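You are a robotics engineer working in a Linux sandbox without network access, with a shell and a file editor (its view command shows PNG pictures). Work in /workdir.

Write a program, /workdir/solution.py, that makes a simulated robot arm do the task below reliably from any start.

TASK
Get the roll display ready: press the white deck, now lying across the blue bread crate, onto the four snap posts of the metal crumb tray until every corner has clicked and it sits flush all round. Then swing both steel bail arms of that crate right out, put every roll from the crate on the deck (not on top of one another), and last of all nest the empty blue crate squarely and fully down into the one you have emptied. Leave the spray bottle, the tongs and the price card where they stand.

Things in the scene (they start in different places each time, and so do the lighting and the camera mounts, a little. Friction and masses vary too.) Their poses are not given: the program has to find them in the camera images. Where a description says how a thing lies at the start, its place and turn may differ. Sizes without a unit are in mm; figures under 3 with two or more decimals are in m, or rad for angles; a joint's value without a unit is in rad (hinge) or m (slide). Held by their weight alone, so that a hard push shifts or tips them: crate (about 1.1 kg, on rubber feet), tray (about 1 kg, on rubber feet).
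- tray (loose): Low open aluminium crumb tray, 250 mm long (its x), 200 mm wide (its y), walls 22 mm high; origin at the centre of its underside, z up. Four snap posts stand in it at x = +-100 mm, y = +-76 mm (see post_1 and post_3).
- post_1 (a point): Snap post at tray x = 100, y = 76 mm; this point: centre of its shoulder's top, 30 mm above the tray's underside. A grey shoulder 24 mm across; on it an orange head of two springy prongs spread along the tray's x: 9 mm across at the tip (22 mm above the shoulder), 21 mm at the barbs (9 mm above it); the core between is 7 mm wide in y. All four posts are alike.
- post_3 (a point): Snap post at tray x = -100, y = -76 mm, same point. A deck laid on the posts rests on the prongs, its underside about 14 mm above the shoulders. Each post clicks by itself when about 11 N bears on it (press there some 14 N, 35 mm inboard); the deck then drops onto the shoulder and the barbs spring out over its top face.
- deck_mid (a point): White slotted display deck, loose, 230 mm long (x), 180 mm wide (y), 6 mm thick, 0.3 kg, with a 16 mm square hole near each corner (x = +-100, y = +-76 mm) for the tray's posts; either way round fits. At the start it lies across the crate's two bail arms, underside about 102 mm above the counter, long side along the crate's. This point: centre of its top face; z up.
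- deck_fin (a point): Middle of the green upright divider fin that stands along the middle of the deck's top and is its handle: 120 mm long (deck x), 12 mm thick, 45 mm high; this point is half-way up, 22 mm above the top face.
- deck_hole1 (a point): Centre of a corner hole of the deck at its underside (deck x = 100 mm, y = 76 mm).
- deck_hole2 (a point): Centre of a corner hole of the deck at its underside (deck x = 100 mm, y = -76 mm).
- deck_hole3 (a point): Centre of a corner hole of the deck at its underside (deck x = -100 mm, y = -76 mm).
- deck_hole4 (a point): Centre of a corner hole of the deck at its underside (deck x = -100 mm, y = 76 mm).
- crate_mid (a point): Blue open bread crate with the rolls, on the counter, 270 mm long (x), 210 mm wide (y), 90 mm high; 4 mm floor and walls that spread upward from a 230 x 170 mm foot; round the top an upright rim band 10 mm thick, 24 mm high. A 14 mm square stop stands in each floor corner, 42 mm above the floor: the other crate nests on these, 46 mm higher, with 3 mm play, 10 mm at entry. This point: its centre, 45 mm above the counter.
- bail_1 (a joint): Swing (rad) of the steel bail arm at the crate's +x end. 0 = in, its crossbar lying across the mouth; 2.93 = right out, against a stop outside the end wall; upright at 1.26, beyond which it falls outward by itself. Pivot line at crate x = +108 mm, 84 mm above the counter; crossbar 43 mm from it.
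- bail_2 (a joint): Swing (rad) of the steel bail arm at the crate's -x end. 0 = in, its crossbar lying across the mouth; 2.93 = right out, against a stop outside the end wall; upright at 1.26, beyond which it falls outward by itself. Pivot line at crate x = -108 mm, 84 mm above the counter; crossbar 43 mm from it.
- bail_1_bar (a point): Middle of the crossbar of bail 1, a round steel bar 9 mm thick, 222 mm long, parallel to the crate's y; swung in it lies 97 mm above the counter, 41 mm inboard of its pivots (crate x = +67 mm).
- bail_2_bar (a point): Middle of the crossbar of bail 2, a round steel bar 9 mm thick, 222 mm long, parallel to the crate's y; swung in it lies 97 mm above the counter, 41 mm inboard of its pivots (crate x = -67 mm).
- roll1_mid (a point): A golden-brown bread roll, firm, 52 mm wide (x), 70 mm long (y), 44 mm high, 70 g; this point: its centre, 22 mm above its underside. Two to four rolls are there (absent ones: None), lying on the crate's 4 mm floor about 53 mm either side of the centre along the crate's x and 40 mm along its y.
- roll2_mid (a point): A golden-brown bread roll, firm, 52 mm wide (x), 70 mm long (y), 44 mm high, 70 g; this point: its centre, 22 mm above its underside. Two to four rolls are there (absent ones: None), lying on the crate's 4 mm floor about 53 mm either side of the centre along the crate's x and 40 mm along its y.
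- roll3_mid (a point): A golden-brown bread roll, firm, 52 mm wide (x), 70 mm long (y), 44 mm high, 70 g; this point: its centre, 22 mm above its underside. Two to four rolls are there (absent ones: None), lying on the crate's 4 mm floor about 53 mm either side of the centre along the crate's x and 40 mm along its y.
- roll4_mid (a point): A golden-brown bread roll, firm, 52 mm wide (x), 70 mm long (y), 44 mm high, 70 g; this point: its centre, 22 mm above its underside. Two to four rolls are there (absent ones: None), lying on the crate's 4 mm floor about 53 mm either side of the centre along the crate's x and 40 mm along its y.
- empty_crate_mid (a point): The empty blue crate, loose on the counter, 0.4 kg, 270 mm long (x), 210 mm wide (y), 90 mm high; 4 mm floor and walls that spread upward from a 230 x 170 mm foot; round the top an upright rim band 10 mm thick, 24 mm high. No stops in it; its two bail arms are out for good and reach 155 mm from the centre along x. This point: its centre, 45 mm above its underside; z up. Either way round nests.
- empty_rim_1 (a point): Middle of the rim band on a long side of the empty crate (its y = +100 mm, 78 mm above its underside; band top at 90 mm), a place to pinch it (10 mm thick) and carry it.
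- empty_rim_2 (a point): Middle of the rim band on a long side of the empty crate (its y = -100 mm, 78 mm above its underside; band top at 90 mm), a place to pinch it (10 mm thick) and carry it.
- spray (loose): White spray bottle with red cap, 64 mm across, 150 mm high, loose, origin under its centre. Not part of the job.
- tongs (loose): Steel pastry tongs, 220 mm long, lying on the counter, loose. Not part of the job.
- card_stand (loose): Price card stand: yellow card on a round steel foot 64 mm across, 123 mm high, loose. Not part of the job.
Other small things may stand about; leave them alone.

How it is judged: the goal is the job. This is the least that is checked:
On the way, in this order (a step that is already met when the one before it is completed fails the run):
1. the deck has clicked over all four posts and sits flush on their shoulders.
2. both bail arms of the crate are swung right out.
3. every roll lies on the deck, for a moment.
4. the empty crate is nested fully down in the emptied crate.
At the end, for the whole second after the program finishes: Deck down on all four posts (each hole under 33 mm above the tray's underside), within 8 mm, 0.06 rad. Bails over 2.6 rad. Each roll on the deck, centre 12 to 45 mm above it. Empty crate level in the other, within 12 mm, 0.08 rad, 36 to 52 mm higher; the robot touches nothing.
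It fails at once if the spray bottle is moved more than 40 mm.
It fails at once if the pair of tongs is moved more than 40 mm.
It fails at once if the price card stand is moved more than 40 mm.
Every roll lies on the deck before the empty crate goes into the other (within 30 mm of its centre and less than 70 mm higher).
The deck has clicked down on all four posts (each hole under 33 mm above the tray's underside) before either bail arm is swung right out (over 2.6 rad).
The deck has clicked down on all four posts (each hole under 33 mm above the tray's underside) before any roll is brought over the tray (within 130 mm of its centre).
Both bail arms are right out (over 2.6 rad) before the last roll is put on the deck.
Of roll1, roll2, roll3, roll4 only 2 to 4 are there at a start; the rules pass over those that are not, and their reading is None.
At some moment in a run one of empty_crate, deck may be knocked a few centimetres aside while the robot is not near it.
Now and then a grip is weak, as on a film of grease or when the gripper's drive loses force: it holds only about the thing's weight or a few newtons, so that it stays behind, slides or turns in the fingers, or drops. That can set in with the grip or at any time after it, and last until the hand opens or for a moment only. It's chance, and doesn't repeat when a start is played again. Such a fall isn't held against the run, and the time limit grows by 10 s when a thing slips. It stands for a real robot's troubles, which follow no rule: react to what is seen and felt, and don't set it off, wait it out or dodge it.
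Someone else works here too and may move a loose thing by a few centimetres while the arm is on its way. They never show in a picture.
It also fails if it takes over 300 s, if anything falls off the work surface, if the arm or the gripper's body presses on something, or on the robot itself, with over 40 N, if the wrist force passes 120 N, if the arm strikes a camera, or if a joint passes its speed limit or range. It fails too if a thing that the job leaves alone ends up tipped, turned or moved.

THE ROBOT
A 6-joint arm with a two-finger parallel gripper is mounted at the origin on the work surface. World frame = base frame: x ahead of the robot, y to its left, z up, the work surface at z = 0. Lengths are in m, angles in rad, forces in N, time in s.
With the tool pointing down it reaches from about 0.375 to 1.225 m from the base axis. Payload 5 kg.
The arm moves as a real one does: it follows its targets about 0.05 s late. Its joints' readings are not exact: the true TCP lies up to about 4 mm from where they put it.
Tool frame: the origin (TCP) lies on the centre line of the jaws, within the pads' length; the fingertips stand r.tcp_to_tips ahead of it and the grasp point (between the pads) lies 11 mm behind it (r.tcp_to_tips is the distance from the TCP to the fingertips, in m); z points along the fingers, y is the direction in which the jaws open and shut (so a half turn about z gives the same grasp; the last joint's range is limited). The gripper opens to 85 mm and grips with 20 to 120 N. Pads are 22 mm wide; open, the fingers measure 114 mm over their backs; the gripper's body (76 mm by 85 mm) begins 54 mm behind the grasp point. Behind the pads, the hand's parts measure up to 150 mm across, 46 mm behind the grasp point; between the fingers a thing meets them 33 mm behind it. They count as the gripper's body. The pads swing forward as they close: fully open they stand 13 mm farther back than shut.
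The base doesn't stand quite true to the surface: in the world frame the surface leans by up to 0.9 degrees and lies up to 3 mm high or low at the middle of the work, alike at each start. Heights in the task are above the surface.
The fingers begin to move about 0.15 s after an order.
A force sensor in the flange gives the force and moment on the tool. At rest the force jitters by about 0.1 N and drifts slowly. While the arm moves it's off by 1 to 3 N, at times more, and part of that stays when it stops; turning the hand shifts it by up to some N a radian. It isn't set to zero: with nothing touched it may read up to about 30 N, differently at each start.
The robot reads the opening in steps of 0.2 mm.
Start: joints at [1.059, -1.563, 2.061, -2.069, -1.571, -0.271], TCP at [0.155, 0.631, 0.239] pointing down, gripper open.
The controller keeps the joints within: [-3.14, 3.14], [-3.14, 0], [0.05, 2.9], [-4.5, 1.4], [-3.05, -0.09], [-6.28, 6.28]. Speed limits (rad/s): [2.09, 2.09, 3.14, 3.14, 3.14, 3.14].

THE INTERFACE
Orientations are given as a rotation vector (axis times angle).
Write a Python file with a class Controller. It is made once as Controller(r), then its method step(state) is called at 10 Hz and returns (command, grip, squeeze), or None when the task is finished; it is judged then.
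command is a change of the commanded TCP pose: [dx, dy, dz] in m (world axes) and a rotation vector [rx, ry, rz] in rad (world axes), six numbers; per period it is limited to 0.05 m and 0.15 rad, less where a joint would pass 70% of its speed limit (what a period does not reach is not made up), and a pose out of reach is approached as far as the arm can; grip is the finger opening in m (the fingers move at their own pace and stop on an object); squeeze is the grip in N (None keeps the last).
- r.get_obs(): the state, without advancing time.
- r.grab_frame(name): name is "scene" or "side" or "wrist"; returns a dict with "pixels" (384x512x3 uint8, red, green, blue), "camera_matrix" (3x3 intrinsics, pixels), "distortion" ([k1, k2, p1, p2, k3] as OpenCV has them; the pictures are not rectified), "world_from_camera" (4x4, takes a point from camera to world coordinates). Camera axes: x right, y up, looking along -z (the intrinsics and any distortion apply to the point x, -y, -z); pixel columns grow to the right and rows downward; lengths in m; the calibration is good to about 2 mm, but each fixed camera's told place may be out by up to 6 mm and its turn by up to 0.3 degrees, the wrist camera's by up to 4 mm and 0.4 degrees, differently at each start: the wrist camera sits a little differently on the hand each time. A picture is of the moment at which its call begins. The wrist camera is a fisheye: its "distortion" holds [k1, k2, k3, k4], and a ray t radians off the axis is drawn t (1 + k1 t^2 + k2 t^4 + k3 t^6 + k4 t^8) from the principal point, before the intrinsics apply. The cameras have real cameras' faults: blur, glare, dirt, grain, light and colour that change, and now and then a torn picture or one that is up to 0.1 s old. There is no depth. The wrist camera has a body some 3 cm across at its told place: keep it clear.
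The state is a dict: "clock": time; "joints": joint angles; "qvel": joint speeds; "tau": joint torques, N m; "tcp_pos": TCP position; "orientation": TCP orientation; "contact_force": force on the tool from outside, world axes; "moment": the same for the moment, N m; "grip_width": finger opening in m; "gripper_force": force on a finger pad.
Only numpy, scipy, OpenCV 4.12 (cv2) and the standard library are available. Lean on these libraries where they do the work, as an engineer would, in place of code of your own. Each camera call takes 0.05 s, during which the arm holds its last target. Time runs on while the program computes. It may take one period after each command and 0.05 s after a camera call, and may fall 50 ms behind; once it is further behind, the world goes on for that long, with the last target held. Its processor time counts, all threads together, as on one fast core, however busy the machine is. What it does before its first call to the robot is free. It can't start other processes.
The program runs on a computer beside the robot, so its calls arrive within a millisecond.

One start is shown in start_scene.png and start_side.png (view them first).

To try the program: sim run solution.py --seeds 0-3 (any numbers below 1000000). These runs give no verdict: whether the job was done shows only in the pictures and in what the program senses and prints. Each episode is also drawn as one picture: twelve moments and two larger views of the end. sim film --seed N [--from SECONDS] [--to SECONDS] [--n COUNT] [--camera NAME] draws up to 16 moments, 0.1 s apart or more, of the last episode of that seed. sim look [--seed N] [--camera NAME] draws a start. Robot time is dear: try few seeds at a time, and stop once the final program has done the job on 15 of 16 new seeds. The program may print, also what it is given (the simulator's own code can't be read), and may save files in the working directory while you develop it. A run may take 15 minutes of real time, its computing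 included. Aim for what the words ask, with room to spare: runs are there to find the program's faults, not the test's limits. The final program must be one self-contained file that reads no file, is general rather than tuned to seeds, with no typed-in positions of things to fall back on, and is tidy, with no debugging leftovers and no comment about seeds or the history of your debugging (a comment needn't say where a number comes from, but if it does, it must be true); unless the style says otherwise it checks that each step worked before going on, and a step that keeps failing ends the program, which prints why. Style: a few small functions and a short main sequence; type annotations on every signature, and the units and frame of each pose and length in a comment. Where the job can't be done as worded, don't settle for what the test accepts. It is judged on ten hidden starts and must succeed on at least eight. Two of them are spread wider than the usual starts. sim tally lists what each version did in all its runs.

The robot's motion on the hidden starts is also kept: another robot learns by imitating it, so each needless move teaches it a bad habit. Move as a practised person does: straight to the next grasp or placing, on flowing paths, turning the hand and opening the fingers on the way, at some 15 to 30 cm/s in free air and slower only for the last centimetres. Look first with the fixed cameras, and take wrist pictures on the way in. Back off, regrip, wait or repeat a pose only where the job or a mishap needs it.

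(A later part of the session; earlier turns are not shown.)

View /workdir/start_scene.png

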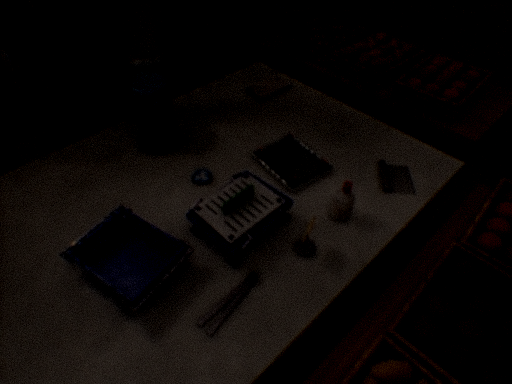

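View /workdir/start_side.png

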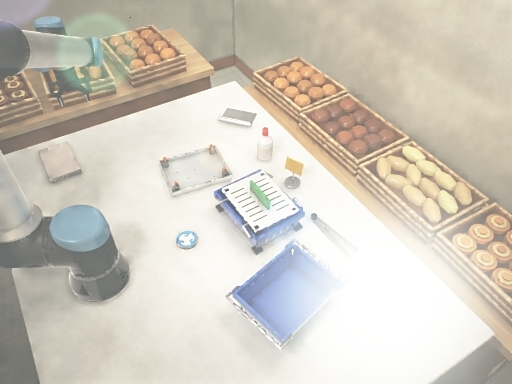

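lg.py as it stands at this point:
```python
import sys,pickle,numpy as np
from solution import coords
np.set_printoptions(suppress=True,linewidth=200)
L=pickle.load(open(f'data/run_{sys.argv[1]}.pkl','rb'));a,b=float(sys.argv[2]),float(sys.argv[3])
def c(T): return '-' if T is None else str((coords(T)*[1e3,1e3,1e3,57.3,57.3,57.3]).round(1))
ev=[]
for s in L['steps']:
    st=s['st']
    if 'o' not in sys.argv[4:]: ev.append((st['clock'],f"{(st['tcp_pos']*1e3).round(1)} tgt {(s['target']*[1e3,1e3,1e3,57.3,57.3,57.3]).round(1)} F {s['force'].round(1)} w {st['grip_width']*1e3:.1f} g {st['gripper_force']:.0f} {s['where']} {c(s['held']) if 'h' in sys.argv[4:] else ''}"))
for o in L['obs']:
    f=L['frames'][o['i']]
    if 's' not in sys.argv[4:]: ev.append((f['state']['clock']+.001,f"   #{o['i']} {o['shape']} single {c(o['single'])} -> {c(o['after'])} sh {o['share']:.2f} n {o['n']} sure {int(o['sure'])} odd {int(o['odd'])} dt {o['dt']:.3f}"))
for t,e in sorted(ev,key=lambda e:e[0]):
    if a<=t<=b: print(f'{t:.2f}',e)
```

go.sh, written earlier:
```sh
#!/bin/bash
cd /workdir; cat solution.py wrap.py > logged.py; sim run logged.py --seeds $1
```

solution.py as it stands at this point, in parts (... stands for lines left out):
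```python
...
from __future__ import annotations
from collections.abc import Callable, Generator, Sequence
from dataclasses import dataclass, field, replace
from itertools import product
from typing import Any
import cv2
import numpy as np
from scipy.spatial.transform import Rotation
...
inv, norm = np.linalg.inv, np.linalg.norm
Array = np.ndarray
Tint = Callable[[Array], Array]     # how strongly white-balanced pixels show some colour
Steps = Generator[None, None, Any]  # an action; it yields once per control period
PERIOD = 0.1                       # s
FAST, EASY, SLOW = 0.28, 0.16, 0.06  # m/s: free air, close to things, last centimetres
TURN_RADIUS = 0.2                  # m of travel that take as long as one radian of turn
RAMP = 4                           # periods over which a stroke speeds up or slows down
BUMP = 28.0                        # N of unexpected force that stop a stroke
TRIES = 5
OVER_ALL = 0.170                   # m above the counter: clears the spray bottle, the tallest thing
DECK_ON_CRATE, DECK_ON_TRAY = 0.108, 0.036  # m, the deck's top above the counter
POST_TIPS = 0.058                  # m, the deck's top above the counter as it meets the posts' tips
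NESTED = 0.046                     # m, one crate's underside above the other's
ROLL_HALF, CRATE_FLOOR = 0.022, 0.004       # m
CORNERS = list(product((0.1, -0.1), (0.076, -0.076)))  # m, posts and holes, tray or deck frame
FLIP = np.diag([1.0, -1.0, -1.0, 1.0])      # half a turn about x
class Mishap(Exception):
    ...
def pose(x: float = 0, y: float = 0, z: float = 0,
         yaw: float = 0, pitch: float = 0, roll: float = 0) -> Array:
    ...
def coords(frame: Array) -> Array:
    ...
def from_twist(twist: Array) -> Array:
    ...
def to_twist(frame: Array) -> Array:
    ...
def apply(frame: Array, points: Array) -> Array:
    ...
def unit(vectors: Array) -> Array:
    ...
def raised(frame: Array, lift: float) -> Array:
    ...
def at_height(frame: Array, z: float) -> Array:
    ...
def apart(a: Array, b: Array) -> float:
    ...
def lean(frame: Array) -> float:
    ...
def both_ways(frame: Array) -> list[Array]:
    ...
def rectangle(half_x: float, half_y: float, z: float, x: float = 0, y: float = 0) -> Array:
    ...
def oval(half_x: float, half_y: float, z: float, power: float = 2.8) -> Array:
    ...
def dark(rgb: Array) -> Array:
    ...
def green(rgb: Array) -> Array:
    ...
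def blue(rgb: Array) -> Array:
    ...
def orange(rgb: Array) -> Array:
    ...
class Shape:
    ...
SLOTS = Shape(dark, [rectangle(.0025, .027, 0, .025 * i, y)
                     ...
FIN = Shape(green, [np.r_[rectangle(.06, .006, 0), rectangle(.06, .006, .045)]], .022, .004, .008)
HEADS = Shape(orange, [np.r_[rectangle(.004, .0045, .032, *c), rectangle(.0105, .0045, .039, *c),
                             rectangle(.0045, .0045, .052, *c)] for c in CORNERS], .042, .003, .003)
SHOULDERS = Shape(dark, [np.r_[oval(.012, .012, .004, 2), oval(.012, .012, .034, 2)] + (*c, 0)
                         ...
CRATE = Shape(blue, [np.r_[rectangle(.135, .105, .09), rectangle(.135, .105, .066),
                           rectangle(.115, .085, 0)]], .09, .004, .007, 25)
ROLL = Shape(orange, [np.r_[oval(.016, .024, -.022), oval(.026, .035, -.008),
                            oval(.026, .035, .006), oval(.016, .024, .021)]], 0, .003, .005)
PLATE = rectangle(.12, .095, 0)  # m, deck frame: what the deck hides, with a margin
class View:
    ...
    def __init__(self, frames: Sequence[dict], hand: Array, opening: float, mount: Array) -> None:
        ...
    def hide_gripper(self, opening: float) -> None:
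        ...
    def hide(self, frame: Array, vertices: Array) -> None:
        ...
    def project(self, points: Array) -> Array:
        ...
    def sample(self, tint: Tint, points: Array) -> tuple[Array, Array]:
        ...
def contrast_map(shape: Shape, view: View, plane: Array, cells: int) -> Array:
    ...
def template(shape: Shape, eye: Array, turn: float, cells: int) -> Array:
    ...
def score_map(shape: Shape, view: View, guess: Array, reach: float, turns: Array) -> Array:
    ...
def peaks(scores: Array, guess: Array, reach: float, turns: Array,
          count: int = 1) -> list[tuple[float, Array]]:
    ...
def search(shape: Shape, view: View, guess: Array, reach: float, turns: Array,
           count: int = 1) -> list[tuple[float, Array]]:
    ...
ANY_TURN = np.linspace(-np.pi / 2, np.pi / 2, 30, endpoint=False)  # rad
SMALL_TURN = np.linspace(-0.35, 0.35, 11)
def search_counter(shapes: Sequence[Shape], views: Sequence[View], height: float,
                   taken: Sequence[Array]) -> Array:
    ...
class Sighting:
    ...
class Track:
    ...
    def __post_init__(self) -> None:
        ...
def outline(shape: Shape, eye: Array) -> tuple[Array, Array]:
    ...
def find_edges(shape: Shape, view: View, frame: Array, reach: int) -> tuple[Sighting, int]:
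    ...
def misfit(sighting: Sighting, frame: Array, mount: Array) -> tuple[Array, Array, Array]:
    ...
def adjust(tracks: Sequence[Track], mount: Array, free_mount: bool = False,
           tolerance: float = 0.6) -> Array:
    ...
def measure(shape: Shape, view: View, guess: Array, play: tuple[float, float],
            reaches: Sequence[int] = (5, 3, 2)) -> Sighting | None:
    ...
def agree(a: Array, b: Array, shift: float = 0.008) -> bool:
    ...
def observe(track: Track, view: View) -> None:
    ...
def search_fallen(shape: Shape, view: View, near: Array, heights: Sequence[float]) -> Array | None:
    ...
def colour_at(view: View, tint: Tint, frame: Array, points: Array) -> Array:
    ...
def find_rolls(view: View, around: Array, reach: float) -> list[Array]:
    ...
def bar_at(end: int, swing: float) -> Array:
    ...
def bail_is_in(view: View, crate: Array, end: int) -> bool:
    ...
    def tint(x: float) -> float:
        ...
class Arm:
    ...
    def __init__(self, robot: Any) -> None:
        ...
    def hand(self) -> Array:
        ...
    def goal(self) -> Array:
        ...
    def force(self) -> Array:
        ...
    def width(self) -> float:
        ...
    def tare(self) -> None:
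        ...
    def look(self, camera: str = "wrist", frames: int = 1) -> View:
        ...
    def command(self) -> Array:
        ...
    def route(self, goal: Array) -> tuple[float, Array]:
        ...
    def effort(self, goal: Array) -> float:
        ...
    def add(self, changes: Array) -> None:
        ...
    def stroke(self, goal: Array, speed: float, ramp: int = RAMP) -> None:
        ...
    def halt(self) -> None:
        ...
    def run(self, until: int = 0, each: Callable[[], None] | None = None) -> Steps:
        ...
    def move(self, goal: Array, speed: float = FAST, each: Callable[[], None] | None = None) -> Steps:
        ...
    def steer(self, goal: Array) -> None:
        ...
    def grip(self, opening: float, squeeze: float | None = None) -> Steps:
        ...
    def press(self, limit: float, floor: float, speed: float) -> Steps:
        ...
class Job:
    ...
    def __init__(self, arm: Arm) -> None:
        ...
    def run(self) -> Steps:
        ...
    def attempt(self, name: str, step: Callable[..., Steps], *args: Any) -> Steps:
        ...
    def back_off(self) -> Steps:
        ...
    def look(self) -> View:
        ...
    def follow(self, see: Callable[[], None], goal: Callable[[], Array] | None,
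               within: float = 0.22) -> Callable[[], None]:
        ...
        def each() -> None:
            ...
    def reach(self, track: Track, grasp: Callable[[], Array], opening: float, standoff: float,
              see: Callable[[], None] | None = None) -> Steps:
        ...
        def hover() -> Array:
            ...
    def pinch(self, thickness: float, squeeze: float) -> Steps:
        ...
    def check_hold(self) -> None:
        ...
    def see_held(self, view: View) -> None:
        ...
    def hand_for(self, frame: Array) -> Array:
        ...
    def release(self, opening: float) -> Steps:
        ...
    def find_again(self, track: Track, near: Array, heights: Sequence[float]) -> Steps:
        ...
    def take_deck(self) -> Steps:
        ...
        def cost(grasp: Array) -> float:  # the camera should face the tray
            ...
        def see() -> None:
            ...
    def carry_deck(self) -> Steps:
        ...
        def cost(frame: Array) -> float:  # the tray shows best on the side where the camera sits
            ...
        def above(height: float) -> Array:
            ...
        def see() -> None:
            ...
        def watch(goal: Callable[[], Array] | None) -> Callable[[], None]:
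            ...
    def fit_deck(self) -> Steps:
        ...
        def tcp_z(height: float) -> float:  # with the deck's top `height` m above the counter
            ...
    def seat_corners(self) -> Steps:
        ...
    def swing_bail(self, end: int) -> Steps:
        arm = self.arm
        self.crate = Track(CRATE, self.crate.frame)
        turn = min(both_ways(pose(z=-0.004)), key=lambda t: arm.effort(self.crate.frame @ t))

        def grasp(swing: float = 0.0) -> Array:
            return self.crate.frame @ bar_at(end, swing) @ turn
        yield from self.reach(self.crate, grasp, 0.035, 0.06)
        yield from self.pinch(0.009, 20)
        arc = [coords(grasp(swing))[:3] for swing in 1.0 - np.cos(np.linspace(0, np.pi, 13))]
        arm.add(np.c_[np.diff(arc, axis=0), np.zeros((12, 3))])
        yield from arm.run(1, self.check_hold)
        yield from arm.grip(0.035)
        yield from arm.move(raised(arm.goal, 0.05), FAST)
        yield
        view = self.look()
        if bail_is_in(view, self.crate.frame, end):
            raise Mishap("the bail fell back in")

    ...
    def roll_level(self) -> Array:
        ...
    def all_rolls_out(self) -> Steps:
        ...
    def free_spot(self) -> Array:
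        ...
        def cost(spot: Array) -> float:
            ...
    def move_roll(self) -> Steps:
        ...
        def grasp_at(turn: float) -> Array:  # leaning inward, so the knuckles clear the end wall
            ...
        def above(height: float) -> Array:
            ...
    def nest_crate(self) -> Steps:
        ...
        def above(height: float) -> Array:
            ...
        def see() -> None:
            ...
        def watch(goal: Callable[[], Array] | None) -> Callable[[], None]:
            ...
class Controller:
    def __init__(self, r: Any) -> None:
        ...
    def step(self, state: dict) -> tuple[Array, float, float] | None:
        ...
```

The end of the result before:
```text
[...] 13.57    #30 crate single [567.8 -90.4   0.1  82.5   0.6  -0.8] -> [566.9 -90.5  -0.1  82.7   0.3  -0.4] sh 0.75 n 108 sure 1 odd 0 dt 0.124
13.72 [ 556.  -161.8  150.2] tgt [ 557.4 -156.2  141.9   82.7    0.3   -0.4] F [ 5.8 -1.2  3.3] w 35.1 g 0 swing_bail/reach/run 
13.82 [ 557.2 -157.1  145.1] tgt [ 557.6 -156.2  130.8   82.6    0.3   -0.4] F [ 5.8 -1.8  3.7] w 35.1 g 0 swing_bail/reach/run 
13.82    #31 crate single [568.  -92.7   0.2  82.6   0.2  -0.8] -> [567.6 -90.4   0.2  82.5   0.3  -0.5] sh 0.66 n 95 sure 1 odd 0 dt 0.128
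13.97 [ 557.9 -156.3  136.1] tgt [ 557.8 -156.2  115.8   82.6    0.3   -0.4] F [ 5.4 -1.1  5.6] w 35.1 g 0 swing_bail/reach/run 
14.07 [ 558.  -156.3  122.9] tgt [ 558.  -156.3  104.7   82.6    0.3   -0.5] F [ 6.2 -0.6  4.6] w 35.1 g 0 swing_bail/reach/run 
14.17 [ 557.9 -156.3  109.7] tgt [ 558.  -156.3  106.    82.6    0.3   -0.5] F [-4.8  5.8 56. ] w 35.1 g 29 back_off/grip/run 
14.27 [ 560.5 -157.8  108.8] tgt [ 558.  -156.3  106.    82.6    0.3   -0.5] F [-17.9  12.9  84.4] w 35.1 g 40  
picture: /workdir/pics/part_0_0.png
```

```bash
cd /workdir; sed -i 's/both_ways(pose(z=-0.004)), key/both_ways(pose(z=-0.004, yaw=np.pi \/ 2)), key/' solution.py; time ./go.sh 0; python3 lg.py 3c49 13.5 26 | cut -c1-170
```

```text
seed 0: ran (44.56 s, 2.71 s of it while the program computed)
  peaks (forces smoothed over 0.04 s; joint_speed as a share of its limit): {'wrist_N': 44.09, 'joint_speed': 0.54}
  printed:
    contact 0.044517537833979645 [-6.61460277  2.81246355 22.52061961]
    pressed 0.03372140602389014 [-6.84482418  9.24489855 50.17868759]
    11.8 s, trying to fit the deck: the hand ran into something
    contact 0.03408238657684595 [ 0.95451828  0.22676069 12.0232988 ]
    pressed 0.033201252054040814 [-5.27835997  6.07143251 44.14091692]
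    19.8 s, trying to fit the deck: the hand ran into something
    contact 0.03670054627495393 [-2.69621209  4.17819541 29.42965877]
    pressed 0.03670054627495393 [-2.69621209  4.17819541 29.42965877]
    gaps [ 0.0023  0.0013  0.0006 -0.0005] [-2.5000e-02 -1.0000e-03  3.6900e-02  3.1408e+00 -8.7000e-03  6.9000e-03]
    35.3 s, trying to swing a bail out: the hand ran into something
    39.3 s, trying to swing a bail out: the hand ran into something
    43.2 s, trying to swing a bail out: the hand ran into something
    Stopping: the hand ran into something
    log 3c49 mount [-0.72 -2.84  0.21  0.1   0.1   0.05]
seed 0 drawn, picture: /workdir/pics/film_15_0.png
1 run
13.58 [ 520.6 -392.   184.4] tgt [ 520.5 -391.8  196.4    4.3   -0.7   -0.1] F [0.8 0.2 3.5] w 40.0 g 0 back_off 
13.68 [ 520.6 -392.   193.4] tgt [ 520.5 -391.8  200.     4.3   -0.7   -0.1] F [0.8 0.8 3.6] w 40.0 g 0 back_off 
13.78 [ 520.6 -392.   198.7] tgt [ 520.4 -391.7  195.     4.3   -0.7   -0.1] F [0.6 1.  3.8] w 40.0 g 0 fit_deck/take_deck/reach/move/run 
13.88 [ 520.7 -392.1  197.9] tgt [ 520.4 -391.6  185.3    4.4   -0.5   -0.1] F [0.1 0.9 3.9] w 40.0 g 0 fit_deck/take_deck/reach/move/run 
13.88    #24 deck single [ 520.2 -391.3   38.2 -175.6   -0.1   -0.1] -> [ 520.2 -391.3   38.2 -175.6   -0.1   -0. ] sh 1.00 n 165 sure 0 odd 0 dt 0.168
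13.88    #24 tray single [ 519.9 -390.8    1.2    4.3   -0.4    0. ] -> [ 521.3 -390.5    3.3    4.4   -0.4   -0. ] sh 0.89 n 56 sure 1 odd 0 dt 0.176
14.10 [ 520.6 -392.   190.2] tgt [ 520.4 -391.5  175.6    4.4   -0.2   -0.1] F [-0.   0.9  5.6] w 45.1 g 0 fit_deck/take_deck/reach 
14.10    #25 deck single [ 520.2 -391.4   38.1 -175.7   -0.2    0. ] -> [ 520.2 -391.4   38.1 -175.7   -0.2   -0. ] sh 1.00 n 165 sure 1 odd 0 dt 0.112
14.10    #25 tray single [ 519.9 -390.7    0.4    4.3   -0.4    0. ] -> [ 521.3 -390.5    3.3    4.4   -0.4   -0. ] sh 0.89 n 56 sure 1 odd 0 dt 0.112
14.31 [ 520.6 -391.8  180.5] tgt [ 520.5 -391.6  161.9    4.4   -0.     0.1] F [0.4 0.9 4.8] w 45.1 g 0 fit_deck/take_deck/reach/run 
14.31    #26 deck single [ 520.3 -391.5   38.2 -175.7   -0.2   -0.4] -> [ 520.2 -391.4   38.2 -175.7   -0.2   -0.2] sh 1.00 n 164 sure 1 odd 0 dt 0.192
14.31    #26 tray single [ 520.  -390.7    0.1    4.3   -0.4    0. ] -> [ 521.4 -390.5    3.2    4.5   -0.4   -0.1] sh 0.89 n 56 sure 1 odd 0 dt 0.196
14.52 [ 520.8 -391.9  168.7] tgt [ 520.6 -391.7  149.4    4.3    0.2    0.2] F [0.6 1.  4.9] w 45.1 g 0 fit_deck/take_deck/reach/run 
14.62 [ 520.6 -391.7  155.2] tgt [ 520.5 -391.7  137.6    4.3    0.2    0.2] F [0.6 0.2 3.6] w 45.1 g 0 fit_deck/take_deck/reach/run 
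14.72 [ 520.6 -391.7  142.9] tgt [ 520.5 -391.7  121.9    4.3    0.2    0.2] F [0.5 0.1 4. ] w 45.1 g 0 fit_deck/take_deck/reach/run 
14.82 [ 520.6 -391.8  129.2] tgt [ 520.4 -391.6  106.2    4.3    0.2    0.2] F [0.3 0.6 4.4] w 45.1 g 0 fit_deck/take_deck/reach/run 
14.92 [ 520.5 -391.7  113.3] tgt [ 520.4 -391.5   90.4    4.3    0.3    0.2] F [ 0.8 -0.3  2.9] w 45.1 g 0 fit_deck/take_deck/reach/run 
14.92    #27 deck single [ 520.7 -391.4   38.  -175.7   -0.5   -0.1] -> [ 520.3 -391.4   37.9 -175.7   -0.5   -0.1] sh 1.00 n 135 sure 1 odd 0 dt 0.180
14.92    #27 tray single [ 520.4 -391.1    0.3    4.3   -0.4   -0. ] -> [ 521.3 -390.6    3.3    4.5   -0.4   -0.1] sh 0.88 n 56 sure 1 odd 0 dt 0.172
15.18 [ 520.9 -392.1   98.3] tgt [ 520.4 -391.5   74.6    4.3    0.3    0.1] F [1.  0.8 5.4] w 45.1 g 0 fit_deck/take_deck/reach/run 
15.28 [ 520.5 -391.7   82. ] tgt [ 520.4 -391.4   62.7    4.3    0.4    0.1] F [1.2 0.4 3.3] w 45.1 g 0 fit_deck/take_deck/reach/run 
15.38 [ 520.3 -391.4   67.9] tgt [ 520.4 -391.4   54.8    4.4    0.5    0.1] F [ 1.1 -0.3  3.6] w 45.1 g 0 fit_deck/take_deck/reach/run 
15.47 [ 520.3 -391.3   58.2] tgt [ 520.4 -391.4   50.9    4.4    0.5    0.1] F [0.5 0.3 3.6] w 45.1 g 0 fit_deck/take_deck/pinch/grip 
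15.57 [ 520.3 -391.2   52.4] tgt [ 520.4 -391.4   50.9    4.4    0.5    0.1] F [ 1.  -0.2  4.1] w 45.1 g 0 fit_deck/take_deck/pinch/grip 
15.68 [ 520.3 -391.2   50.6] tgt [ 520.4 -391.4   50.9    4.4    0.5    0.1] F [2.  0.7 3.6] w 39.2 g 0 fit_deck/take_deck/pinch/grip 
15.78 [ 520.4 -391.4   50.8] tgt [ 520.4 -391.4   50.9    4.4    0.5    0.1] F [1.6 1.  3.2] w 24.2 g 0 fit_deck/take_deck/pinch/grip 
15.88 [ 520.5 -391.5   51. ] tgt [ 520.4 -391.4   50.9    4.4    0.5    0.1] F [1.4 2.  4.3] w 11.3 g 68 fit_deck/take_deck/pinch/grip 
15.97 [ 520.5 -391.5   51. ] tgt [ 520.4 -391.4   54.6    4.4    0.5    0.1] F [1.4 1.6 5. ] w 11.3 g 68 fit_deck/carry_deck/move/run 
16.07 [ 520.2 -391.1   52.6] tgt [ 520.4 -391.4   62.1    4.4    0.5    0.1] F [  3.   -1.2 -10.6] w 11.3 g 68 fit_deck/carry_deck/move/run 
16.23 [ 519.6 -390.4   57.4] tgt [ 520.4 -391.4   73.3    4.4    0.5    0.1] F [  0.9   0.9 -10.6] w 11.3 g 68 fit_deck/carry_deck/move/run 
16.32 [ 519.6 -390.4   66.9] tgt [ 520.4 -391.4   88.2    4.4    0.5    0.1] F [ 0.7  0.5 -9.8] w 11.3 g 68 fit_deck/carry_deck/move/run 
16.48 [ 519.5 -390.3   79.9] tgt [ 520.4 -391.4  103.1    4.4    0.5    0.1] F [  0.6   1.9 -12. ] w 11.3 g 68 fit_deck/carry_deck/move/run 
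16.57 [ 519.8 -390.6   95.1] tgt [ 520.4 -391.4  118.     4.4    0.5    0.1] F [ 0.8  0.1 -9.8] w 11.3 g 68 fit_deck/carry_deck/move/run 
16.73 [ 519.6 -390.3  109.8] tgt [ 520.4 -391.4  132.9    4.4    0.5    0.1] F [  0.3   2.2 -12.4] w 11.3 g 68 fit_deck/carry_deck/move/run 
16.82 [ 519.8 -390.6  124.9] tgt [ 520.4 -391.4  147.8    4.4    0.5    0.1] F [ 2.   1.  -8.6] w 11.3 g 69 fit_deck/carry_deck/move/run 
16.98 [ 519.6 -390.4  139.6] tgt [ 520.4 -391.4  162.7    4.4    0.5    0.1] F [ -0.3   1.2 -12. ] w 11.3 g 68 fit_deck/carry_deck/move/run 
17.07 [ 519.8 -390.6  154.7] tgt [ 520.4 -391.4  177.6    4.4    0.5    0.1] F [ 1.8  0.4 -8.7] w 11.3 g 69 fit_deck/carry_deck/move/run 
17.23 [ 519.6 -390.4  169.3] tgt [ 520.1 -391.2  185.5    4.4    0.4    0. ] F [  0.5   0.5 -12.4] w 11.3 g 68 fit_deck/carry_deck/move/run 
17.32 [ 519.9 -390.8  181.1] tgt [ 519.8 -391.   183.1    4.4    0.3   -0.1] F [ 1.1  0.1 -8.9] w 11.3 g 69 fit_deck/carry_deck/move/run 
17.48 [ 519.6 -390.6  183.6] tgt [ 519.5 -390.7  170.5    4.4    0.3   -0.2] F [  0.9   0.5 -10. ] w 11.3 g 69 fit_deck/carry_deck/move/run 
17.62 [ 519.5 -390.5  175.9] tgt [ 519.1 -390.5  147.8    4.5    0.3   -0.3] F [ 1.5  0.7 -8.3] w 11.3 g 69 fit_deck/carry_deck/move/run 
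17.73 [ 519.2 -390.4  157.9] tgt [ 519.  -390.6  122.1    4.5    0.4   -0.3] F [ 0.1  0.4 -8.5] w 11.3 g 69 fit_deck/carry_deck/move/run 
17.88 [ 519.  -390.4  133.4] tgt [ 518.9 -390.6  102.8    4.5    0.4   -0.2] F [ 2.7 -0.2 -6.3] w 11.3 g 69 fit_deck/carry_deck/run 
17.98 [ 518.3 -389.7  110.4] tgt [ 518.9 -390.7   90.     4.4    0.4   -0.2] F [-0.6  1.7 -9.6] w 11.1 g 71 fit_deck/carry_deck/run 
18.07 [ 518.1 -389.7   94.3] tgt [ 518.9 -390.8   83.5    4.4    0.4   -0.2] F [ 0.8  1.7 -9.7] w 11.1 g 71 fit_deck/carry_deck/run 
18.18 [ 518.1 -389.7   84.9] tgt [ 518.9 -390.8   81.     4.4    0.4   -0.2] F [-0. -0.  0.] w 11.1 g 71 fit_deck/press 
18.27 [ 518.1 -389.8   80.8] tgt [ 518.9 -390.8   78.7    4.4    0.4   -0.2] F [-0.2 -0.3  1. ] w 11.1 g 71 fit_deck/press 
18.38 [ 518.3 -390.    78.7] tgt [ 518.9 -390.8   76.5    4.4    0.4   -0.2] F [ 0.  -0.2  2.2] w 11.1 g 71 fit_deck/press 
18.48 [ 518.3 -390.    76.4] tgt [ 518.9 -390.8   74.2    4.4    0.4   -0.2] F [ 0.5 -0.3  1.9] w 11.1 g 71 fit_deck/press 
18.57 [ 518.3 -390.    74.2] tgt [ 518.9 -390.8   72.     4.4    0.4   -0.2] F [ 0.  -0.1  2.5] w 11.1 g 71 fit_deck/press 
18.68 [ 518.3 -390.    72. ] tgt [ 518.9 -390.8   69.7    4.4    0.4   -0.2] F [0.2 0.2 1.6] w 11.1 g 71 fit_deck/press 
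18.77 [ 518.3 -390.    69.8] tgt [ 518.9 -390.8   67.4    4.4    0.4   -0.2] F [-0.1 -0.   1.5] w 11.1 g 71 fit_deck/press 
18.88 [ 518.3 -390.    67.5] tgt [ 518.9 -390.8   65.1    4.4    0.4   -0.2] F [ 0.2 -0.3  1.4] w 11.1 g 71 fit_deck/press 
18.98 [ 518.3 -390.    65.2] tgt [ 518.9 -390.8   62.7    4.4    0.4   -0.2] F [-0.2 -0.8  1.3] w 11.1 g 71 fit_deck/press 
19.07 [ 518.3 -390.    62.8] tgt [ 518.9 -390.8   60.4    4.4    0.4   -0.2] F [ 0.2 -1.   1.4] w 11.1 g 71 fit_deck/press 
19.18 [ 518.3 -390.    60.5] tgt [ 518.9 -390.8   58.1    4.4    0.4   -0.2] F [-0.3  0.6  1.7] w 11.1 g 71 fit_deck/press 
19.27 [ 518.3 -390.    58.2] tgt [ 518.9 -390.8   55.8    4.4    0.4   -0.2] F [-0.1  0.1  1.5] w 11.1 g 71 fit_deck/press 
19.38 [ 518.3 -390.    55.9] tgt [ 518.9 -390.8   53.4    4.4    0.4   -0.2] F [-0.8 -0.4  0.8] w 11.1 g 71 fit_deck/press 
19.48 [ 518.3 -390.    53.6] tgt [ 518.9 -390.8   51.1    4.4    0.4   -0.2] F [-0.1 -0.1  1.4] w 11.1 g 71 fit_deck/press 
19.57 [ 518.6 -390.4   51.6] tgt [ 518.9 -390.8   49.5    4.4    0.4   -0.2] F [ 1.   0.2 12. ] w 11.1 g 72 fit_deck/press 
19.68 [ 519.3 -391.2   50.7] tgt [ 519.1 -391.    50.1    4.4    0.3   -0.2] F [-5.3  6.1 44.1] w 11.1 g 77 fit_deck/release/grip/run 
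19.77 [ 519.6 -391.6   50.9] tgt [ 519.2 -391.1   50.3    4.4    0.3   -0.3] F [-2.   2.5 32.3] w 11.1 g 75 back_off/grip/run 
19.88 [ 519.6 -391.6   50.9] tgt [ 519.4 -391.3   50.5    4.4    0.3   -0.3] F [-0.1  0.4 25.8] w 11.1 g 74 back_off/grip/run 
19.98 [ 519.7 -391.6   51. ] tgt [ 519.5 -391.4   50.7    4.4    0.3   -0.3] F [-0.2  0.7 24.1] w 11.1 g 74 back_off/grip/run 
20.07 [ 519.7 -391.6   51. ] tgt [ 519.6 -391.6   50.9    4.4    0.3   -0.3] F [-0.4  1.2 22.3] w 11.1 g 74 back_off/grip 
20.18 [ 519.7 -391.6   51. ] tgt [ 519.6 -391.6   50.9    4.4    0.3   -0.3] F [-0.1  1.4 20.6] w 11.1 g 74 back_off/grip 
20.27 [ 519.7 -391.6   51. ] tgt [ 519.6 -391.6   50.9    4.4    0.3   -0.3] F [-0.1 -0.  14.9] w 17.0 g 0 back_off/grip 
20.38 [ 519.6 -391.6   50.9] tgt [ 519.6 -391.6   50.9    4.4    0.3   -0.3] F [-0.1 -0.  15. ] w 32.0 g 0 back_off/grip 
20.48 [ 519.6 -391.6   50.9] tgt [ 519.6 -391.6   54.6    4.4    0.3   -0.3] F [ 0.2  0.1 15. ] w 40.0 g 0 back_off 
20.57 [ 519.5 -391.5   52.7] tgt [ 519.6 -391.6   62.1    4.4    0.3   -0.3] F [ 0.2  0.1 14.4] w 40.0 g 0 back_off 
20.68 [ 519.5 -391.5   58.4] tgt [ 519.6 -391.6   73.2    4.4    0.3   -0.3] F [ 0.3 -0.1 13.5] w 40.0 g 0 back_off 
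20.77 [ 519.5 -391.5   67.9] tgt [ 519.6 -391.6   88.2    4.4    0.3   -0.3] F [-0.6 -0.3 14. ] w 40.0 g 0 back_off 
20.88 [ 519.5 -391.5   81.1] tgt [ 519.6 -391.6  103.1    4.4    0.3   -0.3] F [ 0.2 -0.4 13.8] w 40.0 g 0 back_off 
20.98 [ 519.6 -391.6   96.2] tgt [ 519.6 -391.6  118.     4.4    0.3   -0.3] F [ 0.5 -0.5 13.7] w 40.0 g 0 back_off 
21.07 [ 519.7 -391.6  111.2] tgt [ 519.6 -391.6  132.9    4.4    0.3   -0.3] F [ 0.9 -0.2 14.1] w 40.0 g 0 back_off 
21.18 [ 519.7 -391.6  126.1] tgt [ 519.6 -391.6  147.8    4.4    0.3   -0.3] F [-0.3 -0.4 14.5] w 40.0 g 0 back_off 
21.27 [ 519.7 -391.6  141.1] tgt [ 519.6 -391.6  162.7    4.4    0.3   -0.3] F [ 0.1  0.8 14.3] w 40.0 g 0 back_off 
21.38 [ 519.7 -391.6  156. ] tgt [ 519.6 -391.6  177.6    4.4    0.3   -0.3] F [-0.2  0.  14.5] w 40.0 g 0 back_off 
21.48 [ 519.7 -391.6  170.9] tgt [ 519.6 -391.6  188.8    4.4    0.3   -0.3] F [-0.2 -0.3 14.6] w 40.0 g 0 back_off 
21.57 [ 519.7 -391.7  184. ] tgt [ 519.6 -391.6  196.3    4.4    0.3   -0.3] F [ 0.1  0.6 14.2] w 40.0 g 0 back_off 
21.68 [ 519.8 -391.7  193.2] tgt [ 519.6 -391.6  200.     4.4    0.3   -0.3] F [-0.2  0.1 13.9] w 40.0 g 0 back_off 
21.77 [ 519.8 -391.7  198.6] tgt [ 519.6 -391.6  199.6    2.5    0.3   -0.3] F [ 0.4  0.6 14.4] w 40.0 g 0 fit_deck/take_deck/reach/move/run 
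21.88 [ 519.8 -391.8  200.1] tgt [ 519.9 -391.8  198.9   -1.5    0.1   -0.4] F [-0.3 -0.7 14.4] w 40.0 g 0 fit_deck/take_deck/reach/move/run 
21.88    #36 deck single [ 520.4 -391.9   38.3 -175.6   -0.3   -0. ] -> [ 520.4 -391.9   38.4 -175.6   -0.3   -0. ] sh 1.00 n 167 sure 0 odd 0 dt 0.132
21.88    #36 tray single [ 518.  -390.2    2.3    4.4   -0.2   -0.2] -> [ 520.4 -391.7    4.4    4.4   -0.2   -0.2] sh 0.91 n 56 sure 1 odd 0 dt 0.120
22.02 [ 519.8 -391.7  199.3] tgt [ 520.2 -391.9  197.9   -7.3    0.    -0.4] F [-0.5  0.5 14.6] w 44.9 g 0 fit_deck/take_deck/reach/move/run 
22.12 [ 520.1 -391.9  198.4] tgt [ 520.4 -392.2  196.3  -15.2   -0.1   -0.5] F [-0.5  0.3 14.4] w 45.1 g 0 fit_deck/take_deck/reach/move/run 
22.13    #37 deck single [ 520.3 -391.7   38.2 -175.7   -0.2   -0.3] -> [ 520.4 -391.8   38.3 -175.7   -0.2   -0.2] sh 1.00 n 176 sure 1 odd 0 dt 0.108
22.13    #37 tray single [ 518.  -389.8    3.2    4.1    0.    -0.1] -> [ 520.4 -391.6    4.4    4.5   -0.2   -0.1] sh 0.93 n 76 sure 1 odd 0 dt 0.108
22.27 [ 520.3 -392.1  197.1] tgt [ 520.6 -392.4  194.8  -23.1   -0.2   -0.7] F [-1.4  1.5 14.7] w 45.1 g 0 fit_deck/take_deck/reach/move/run 
22.38 [ 520.5 -392.3  195.5] tgt [ 520.6 -392.4  193.1  -30.9   -0.2   -0.7] F [-1.2  3.7 14.7] w 45.1 g 0 fit_deck/take_deck/reach/move/run 
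22.38    #38 deck single [ 520.3 -391.4   37.9 -175.7   -0.2   -0.2] -> [ 520.3 -391.7   38.2 -175.7   -0.2   -0.2] sh 1.00 n 187 sure 1 odd 0 dt 0.180
22.38    #38 tray single [ 518.4 -389.7    1.2    4.4   -0.2    0.3] -> [ 520.4 -391.5    4.6    4.5   -0.1    0. ] sh 0.92 n 110 sure 1 odd 0 dt 0.168
22.52 [ 520.6 -392.4  193.9] tgt [ 520.5 -392.5  191.3  -38.7   -0.2   -0.7] F [-1.1  3.4 14.7] w 45.1 g 0 fit_deck/take_deck/reach/move/run 
22.62 [ 520.5 -392.5  192.1] tgt [ 520.4 -392.4  189.6  -46.6   -0.1   -0.7] F [-1.9  3.4 14.3] w 45.1 g 0 fit_deck/take_deck/reach/move/run 
22.63    #39 deck single [ 520.4 -391.1   38.2 -175.7    0.    -0.1] -> [ 520.4 -391.6   38.3 -175.7   -0.    -0.2] sh 1.00 n 182 sure 1 odd 0 dt 0.112
22.63    #39 tray single [ 518.  -389.5    1.4    4.4   -0.1    0.4] -> [ 520.2 -391.3    4.7    4.5    0.     0. ] sh 0.90 n 98 sure 1 odd 0 dt 0.144
22.77 [ 520.5 -392.5  190.4] tgt [ 520.4 -392.4  187.9  -54.4   -0.1   -0.6] F [-0.9  4.3 14.5] w 45.1 g 0 fit_deck/take_deck/reach/move/run 
22.88 [ 520.4 -392.4  188.7] tgt [ 520.2 -392.3  186.3  -62.2    0.    -0.6] F [-0.4  6.8 14.4] w 45.1 g 0 fit_deck/take_deck/reach/move/run 
22.88    #40 deck single [ 520.5 -390.7   38.3 -175.7    0.3   -0. ] -> [ 520.4 -391.5   38.6 -175.7    0.2   -0.2] sh 1.00 n 171 sure 1 odd 0 dt 0.148
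22.88    #40 tray single [ 518.2 -389.     2.1    4.3   -0.2    0.2] -> [ 519.9 -391.2    4.6    4.4   -0.    -0.1] sh 0.90 n 81 sure 1 odd 0 dt 0.136
23.11 [ 520.3 -392.3  187.1] tgt [ 520.  -392.2  184.7  -70.     0.1   -0.5] F [-1.2  6.4 14.8] w 45.1 g 0 fit_deck/take_deck/reach/move/run 
23.11    #41 deck single [ 520.6 -390.5   38.4 -175.7    0.4    0.2] -> [ 520.5 -391.4   38.8 -175.7    0.3   -0.1] sh 1.00 n 166 sure 1 odd 0 dt 0.140
23.11    #41 tray single [ 518.7 -388.9    1.3    4.4   -0.3    0.2] -> [ 519.5 -390.9    4.6    4.4   -0.1   -0.1] sh 0.91 n 92 sure 1 odd 0 dt 0.120
23.33 [ 520.1 -392.2  185.5] tgt [ 519.8 -392.   183.1  -77.8    0.2   -0.5] F [ 0.1  7.  15. ] w 45.1 g 0 fit_deck/take_deck/reach/move/run 
23.33    #42 deck single [ 520.7 -390.3   38.5 -175.7    0.4    0.1] -> [ 520.5 -391.3   39.  -175.7    0.4   -0.1] sh 1.00 n 159 sure 1 odd 0 dt 0.192
23.33    #42 tray single [ 518.6 -389.1    1.3    4.3   -0.3    0.1] -> [ 518.9 -390.3    3.7    4.3   -0.3   -0. ] sh 0.92 n 83 sure 1 odd 0 dt 0.132
23.48 [ 519.9 -392.1  183.9] tgt [ 519.7 -391.9  181.6  -85.7    0.3   -0.4] F [ 0.9  7.6 14.9] w 45.1 g 0 fit_deck/take_deck/reach/move/run 
23.58 [ 519.8 -391.9  182.3] tgt [ 519.5 -391.7  180.   -93.5    0.4   -0.4] F [ 2.2  7.6 14.6] w 45.1 g 0 fit_deck/take_deck/reach/move/run 
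23.58    #43 deck single [ 521.  -390.1   38.4 -175.7    0.4    0.3] -> [ 520.6 -391.2   39.2 -175.6    0.5   -0. ] sh 1.00 n 161 sure 1 odd 0 dt 0.212
23.58    #43 tray single [ 518.5 -388.6   -1.1    4.2   -0.3    0. ] -> [ 518.4 -389.3    1.9    4.3   -0.4    0.5] sh 0.95 n 64 sure 1 odd 0 dt 0.188
23.79 [ 519.6 -391.8  180.8] tgt [ 519.5 -391.5  178.4 -101.3    0.5   -0.3] F [ 2.3  8.8 15.3] w 45.1 g 0 fit_deck/take_deck/reach/move/run 
23.79    #44 deck single [ 521.1 -390.1   38.6 -175.7    0.3    0.1] -> [ 520.6 -391.1   39.3 -175.6    0.5    0. ] sh 1.00 n 164 sure 1 odd 0 dt 0.188
23.79    #44 tray single [ 519.5 -387.9    3.5    4.    -0.2    0.7] -> [ 518.4 -389.1    1.7    4.3   -0.4    0.4] sh 0.92 n 72 sure 1 odd 0 dt 0.164
23.94 [ 519.5 -391.6  179.2] tgt [ 519.4 -391.4  176.8 -109.1    0.5   -0.2] F [ 3.6  8.7 15.1] w 45.1 g 0 fit_deck/take_deck/reach/move/run 
24.04 [ 519.5 -391.5  177.5] tgt [ 519.4 -391.2  175.2 -116.9    0.5   -0.2] F [ 2.4  9.2 14.1] w 45.1 g 0 fit_deck/take_deck/reach/move/run 
24.04    #45 deck single [ 521.4 -390.2   38.4 -175.7    0.3    0.4] -> [ 520.7 -391.    39.5 -175.6    0.5    0.1] sh 1.00 n 172 sure 1 odd 0 dt 0.188
24.04    #45 tray single [ 519.2 -388.     1.5    4.2   -0.6    0.7] -> [ 518.5 -388.8    1.7    4.2   -0.4    0.5] sh 0.90 n 96 sure 1 odd 0 dt 0.172
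24.19 [ 519.5 -391.3  176. ] tgt [ 519.5 -391.1  173.6 -124.8    0.5   -0.1] F [ 3.5  8.5 14.9] w 45.1 g 0 fit_deck/take_deck/reach/move/run 
24.29 [ 519.5 -391.2  174.3] tgt [ 519.5 -391.   172.  -132.6    0.5   -0.1] F [ 4.5  8.3 14.5] w 45.1 g 0 fit_deck/take_deck/reach/move/run 
24.29    #46 deck single [ 521.7 -390.2   38.3 -175.7    0.4    0.5] -> [ 520.7 -390.9   39.7 -175.6    0.4    0.1] sh 1.00 n 176 sure 1 odd 0 dt 0.192
24.29    #46 tray single [ 519.1 -388.1    1.3    4.3   -0.6    0.5] -> [ 518.6 -388.6    1.7    4.2   -0.5    0.6] sh 0.87 n 112 sure 1 odd 0 dt 0.176
24.57 [ 519.6 -391.1  172.8] tgt [ 519.7 -390.8  170.4 -140.4    0.4    0. ] F [ 6.   8.8 14.8] w 45.1 g 0 fit_deck/take_deck/reach/move/run 
24.58    #47 deck single [ 521.9 -390.2   38.3 -175.7    0.4    0.4] -> [ 520.8 -390.9   39.9 -175.6    0.3    0.2] sh 1.00 n 174 sure 1 odd 0 dt 0.192
24.58    #47 tray single [ 519.4 -388.2    1.6    4.4   -0.5    0.5] -> [ 518.6 -388.6    1.7    4.3   -0.5    0.6] sh 0.86 n 110 sure 1 odd 0 dt 0.172
24.82 [ 519.7 -391.   171.2] tgt [ 520.  -390.7  168.8 -148.2    0.3    0.1] F [ 5.4  8.4 13.9] w 45.1 g 0 fit_deck/take_deck/reach/move/run 
24.82    #48 deck single [ 522.  -390.4   38.3 -175.7    0.4    0.5] -> [ 520.9 -390.8   40.  -175.6    0.1    0.2] sh 1.00 n 164 sure 1 odd 0 dt 0.184
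24.82    #48 tray single [ 519.8 -388.2    1.7    4.4   -0.5    0.6] -> [ 518.7 -388.4    1.7    4.3   -0.4    0.6] sh 0.86 n 100 sure 1 odd 0 dt 0.172
25.02 [ 519.9 -390.8  169.6] tgt [ 520.5 -390.4  167.2 -156.1    0.1    0.1] F [ 6.5  8.  14.6] w 45.1 g 0 fit_deck/take_deck/reach/move/run 
25.02    #49 deck single [ 522.2 -390.4   38.4 -175.7    0.3    0.4] -> [ 521.1 -390.6   40.1 -175.6   -0.3    0.3] sh 1.00 n 158 sure 1 odd 0 dt 0.200
25.02    #49 tray single [ 520.4 -388.5    2.2    4.3   -0.5    0.5] -> [ 518.9 -388.4    1.5    4.3   -0.4    0.5] sh 0.91 n 69 sure 1 odd 0 dt 0.180
25.22 [ 520.3 -390.6  168. ] tgt [ 521.2 -390.2  165.6 -163.9   -0.1    0.2] F [ 7.8  7.6 15.7] w 45.1 g 0 fit_deck/take_deck/reach/move/run 
25.22    #50 deck single [ 522.3 -390.5   38.5 -175.7    0.2    0.6] -> [ 521.3 -390.6   40.2 -175.7   -0.7    0.4] sh 1.00 n 150 sure 1 odd 0 dt 0.152
25.22    #50 tray single [ 520.3 -388.6    1.4    4.3   -0.4    0.5] -> [ 519.1 -388.4    1.4    4.3   -0.3    0.4] sh 0.89 n 56 sure 1 odd 0 dt 0.124
25.37 [ 520.9 -390.3  166.4] tgt [ 521.9 -389.9  164.4 -169.8   -0.4    0.3] F [ 8.   7.5 15.6] w 45.1 g 0 fit_deck/take_deck/reach 
25.47 [ 521.6 -390.   165. ] tgt [ 522.6 -389.7  159.6 -173.7   -0.7    0.4] F [ 9.   7.7 14.5] w 45.1 g 0 fit_deck/take_deck/reach/run 
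25.47    #51 deck single [ 522.5 -390.9   38.4 -175.7   -0.1    0.4] -> [ 521.4 -390.5   40.1 -175.7   -0.8    0.5] sh 1.00 n 145 sure 1 odd 0 dt 0.192
25.47    #51 tray single [ 520.7 -388.7    2.6    4.3   -0.3    0.5] -> [ 519.2 -388.4    1.3    4.3   -0.3    0.3] sh 0.96 n 56 sure 1 odd 0 dt 0.180
25.77 [ 522.4 -389.9  162.1] tgt [ 523.  -389.5  151.3 -175.7   -0.8    0.5] F [ 8.9  7.8 15.4] w 45.1 g 0 fit_deck/take_deck/reach/run 
25.88 [ 522.9 -389.7  155.4] tgt [ 522.8 -389.6  139.5 -175.7   -0.8    0.5] F [ 9.4  7.  15. ] w 45.1 g 0 fit_deck/take_deck/reach/run 
25.98 [ 523.1 -389.7  145.2] tgt [ 522.6 -389.8  123.8 -175.7   -0.8    0.5] F [ 8.9  7.3 15.5] w 45.1 g 0 fit_deck/take_deck/reach/run 

real	2m35.518s
user	0m0.087s
sys	0m0.008s
```

```bash
cd /workdir; python3 lg.py 3c49 33.6 36 | cut -c1-150; sim film --seed 0 --from 34 --to 36 --n 4 --camera wrist
```

View /workdir/pics/film_15_0.png

```text
33.66 [ 558.9 -153.4  123.3] tgt [ 558.8 -153.7  105.2 -188.     0.     0.1] F [ 0.1  1.2 13.8] w 35.1 g 0 swing_bail/reach/run 
33.76 [ 558.7 -153.6  110.1] tgt [ 558.8 -154.    97.8 -188.     0.     0.1] F [-0.5  1.9 12.5] w 35.1 g 0 swing_bail/reach/run 
33.86 [ 558.6 -153.8  100.9] tgt [ 558.8 -154.1   94.1 -188.     0.     0.1] F [-0.4  1.3 13.7] w 35.1 g 0 swing_bail/pinch/grip 
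33.96 [ 558.6 -154.    95.5] tgt [ 558.8 -154.1   94.1 -188.     0.     0.1] F [-0.7  1.3 13.4] w 35.1 g 0 swing_bail/pinch/grip 
34.06 [ 558.6 -154.    93.8] tgt [ 558.8 -154.1   94.1 -188.     0.     0.1] F [-0.2  1.6 13.1] w 29.1 g 0 swing_bail/pinch/grip 
34.16 [ 558.7 -154.    94. ] tgt [ 558.8 -154.1   94.1 -188.     0.     0.1] F [-0.8  1.5 13.7] w 14.1 g 0 swing_bail/pinch/grip 
34.26 [ 558.8 -154.    94.1] tgt [ 558.8 -154.1   94.1 -188.     0.     0.1] F [-0.9  2.6 14.1] w 8.0 g 22 swing_bail/pinch/grip 
34.36 [ 558.8 -154.    94.1] tgt [ 558.7 -154.5   95.5 -188.     0.     0.1] F [-0.4  2.8 13.8] w 8.0 g 22 swing_bail/run 
34.46 [ 558.7 -154.2   94.7] tgt [ 558.5 -156.1   99.4 -188.     0.     0.1] F [ 0.2  2.8 11.9] w 8.0 g 21 swing_bail/run 
34.56 [ 558.5 -155.1   97.4] tgt [ 558.  -159.5  105.4 -188.     0.     0.1] F [0.6 4.4 9.3] w 8.0 g 21 swing_bail/run 
34.66 [ 558.  -157.5  102.2] tgt [ 557.2 -165.2  112.1 -188.     0.     0.1] F [-0.2  6.2 10.1] w 8.0 g 21 swing_bail/run 
34.76 [ 557.3 -162.1  108.6] tgt [ 556.1 -173.4  118.4 -188.     0.     0.1] F [ 0.5  5.3 10.1] w 8.0 g 21 swing_bail/run 
34.86 [ 556.4 -169.1  115.2] tgt [ 554.6 -183.5  122.6 -188.     0.     0.1] F [-0.   6.6 10. ] w 8.0 g 20 swing_bail/run 
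34.96 [ 555.2 -178.4  120.5] tgt [ 553.1 -194.4  124.1 -188.     0.     0.1] F [-0.   5.7 10.8] w 8.0 g 20 swing_bail/run 
35.06 [ 554.  -189.1  123.6] tgt [ 551.7 -204.6  123.  -188.     0.     0.1] F [ 0.6  7.7 15.9] w 8.0 g 20 swing_bail/run 
35.16 [ 552.8 -199.8  123.9] tgt [ 550.5 -212.9  120.  -188.     0.     0.1] F [ 0.7 10.3 25.6] w 8.0 g 21 swing_bail/run 
35.26 [ 552.1 -209.2  122.4] tgt [ 550.9 -212.   120.6 -188.     0.1    0.1] F [ 0.2 13.9 40.1] w 8.0 g 23 back_off/grip/run 
35.36 [ 551.6 -212.8  121.3] tgt [ 551.3 -211.1  121.2 -188.     0.1    0.1] F [ 2.3  5.9 24.3] w 8.0 g 21 back_off/grip/run 
35.46 [ 551.5 -211.9  121.4] tgt [ 551.7 -210.1  121.8 -188.     0.1    0.1] F [ 0.  -1.9 11.6] w 8.0 g 20 back_off/grip/run 
35.56 [ 551.5 -210.7  121.5] tgt [ 552.1 -209.2  122.4 -187.9    0.2    0.1] F [-1.4 -2.5 10.1] w 8.0 g 20 back_off/grip 
35.66 [ 551.7 -209.7  122. ] tgt [ 552.1 -209.2  122.4 -187.9    0.2    0.1] F [-1.1 -1.5  8.4] w 8.0 g 20 back_off/grip 
35.76 [ 551.9 -209.2  122.3] tgt [ 552.1 -209.2  122.4 -187.9    0.2    0.1] F [-0.5  1.6 13.3] w 13.9 g 0 back_off/grip 
35.86 [ 552.  -209.2  122.4] tgt [ 552.1 -209.2  122.4 -187.9    0.2    0.1] F [-1.4  1.2 13.2] w 28.7 g 0 back_off/grip 
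35.96 [ 552.1 -209.2  122.4] tgt [ 552.1 -209.2  126.3 -187.9    0.2    0.1] F [-1.2  1.6 13.1] w 39.8 g 0 back_off 
picture: /workdir/pics/part_1_0.png
```

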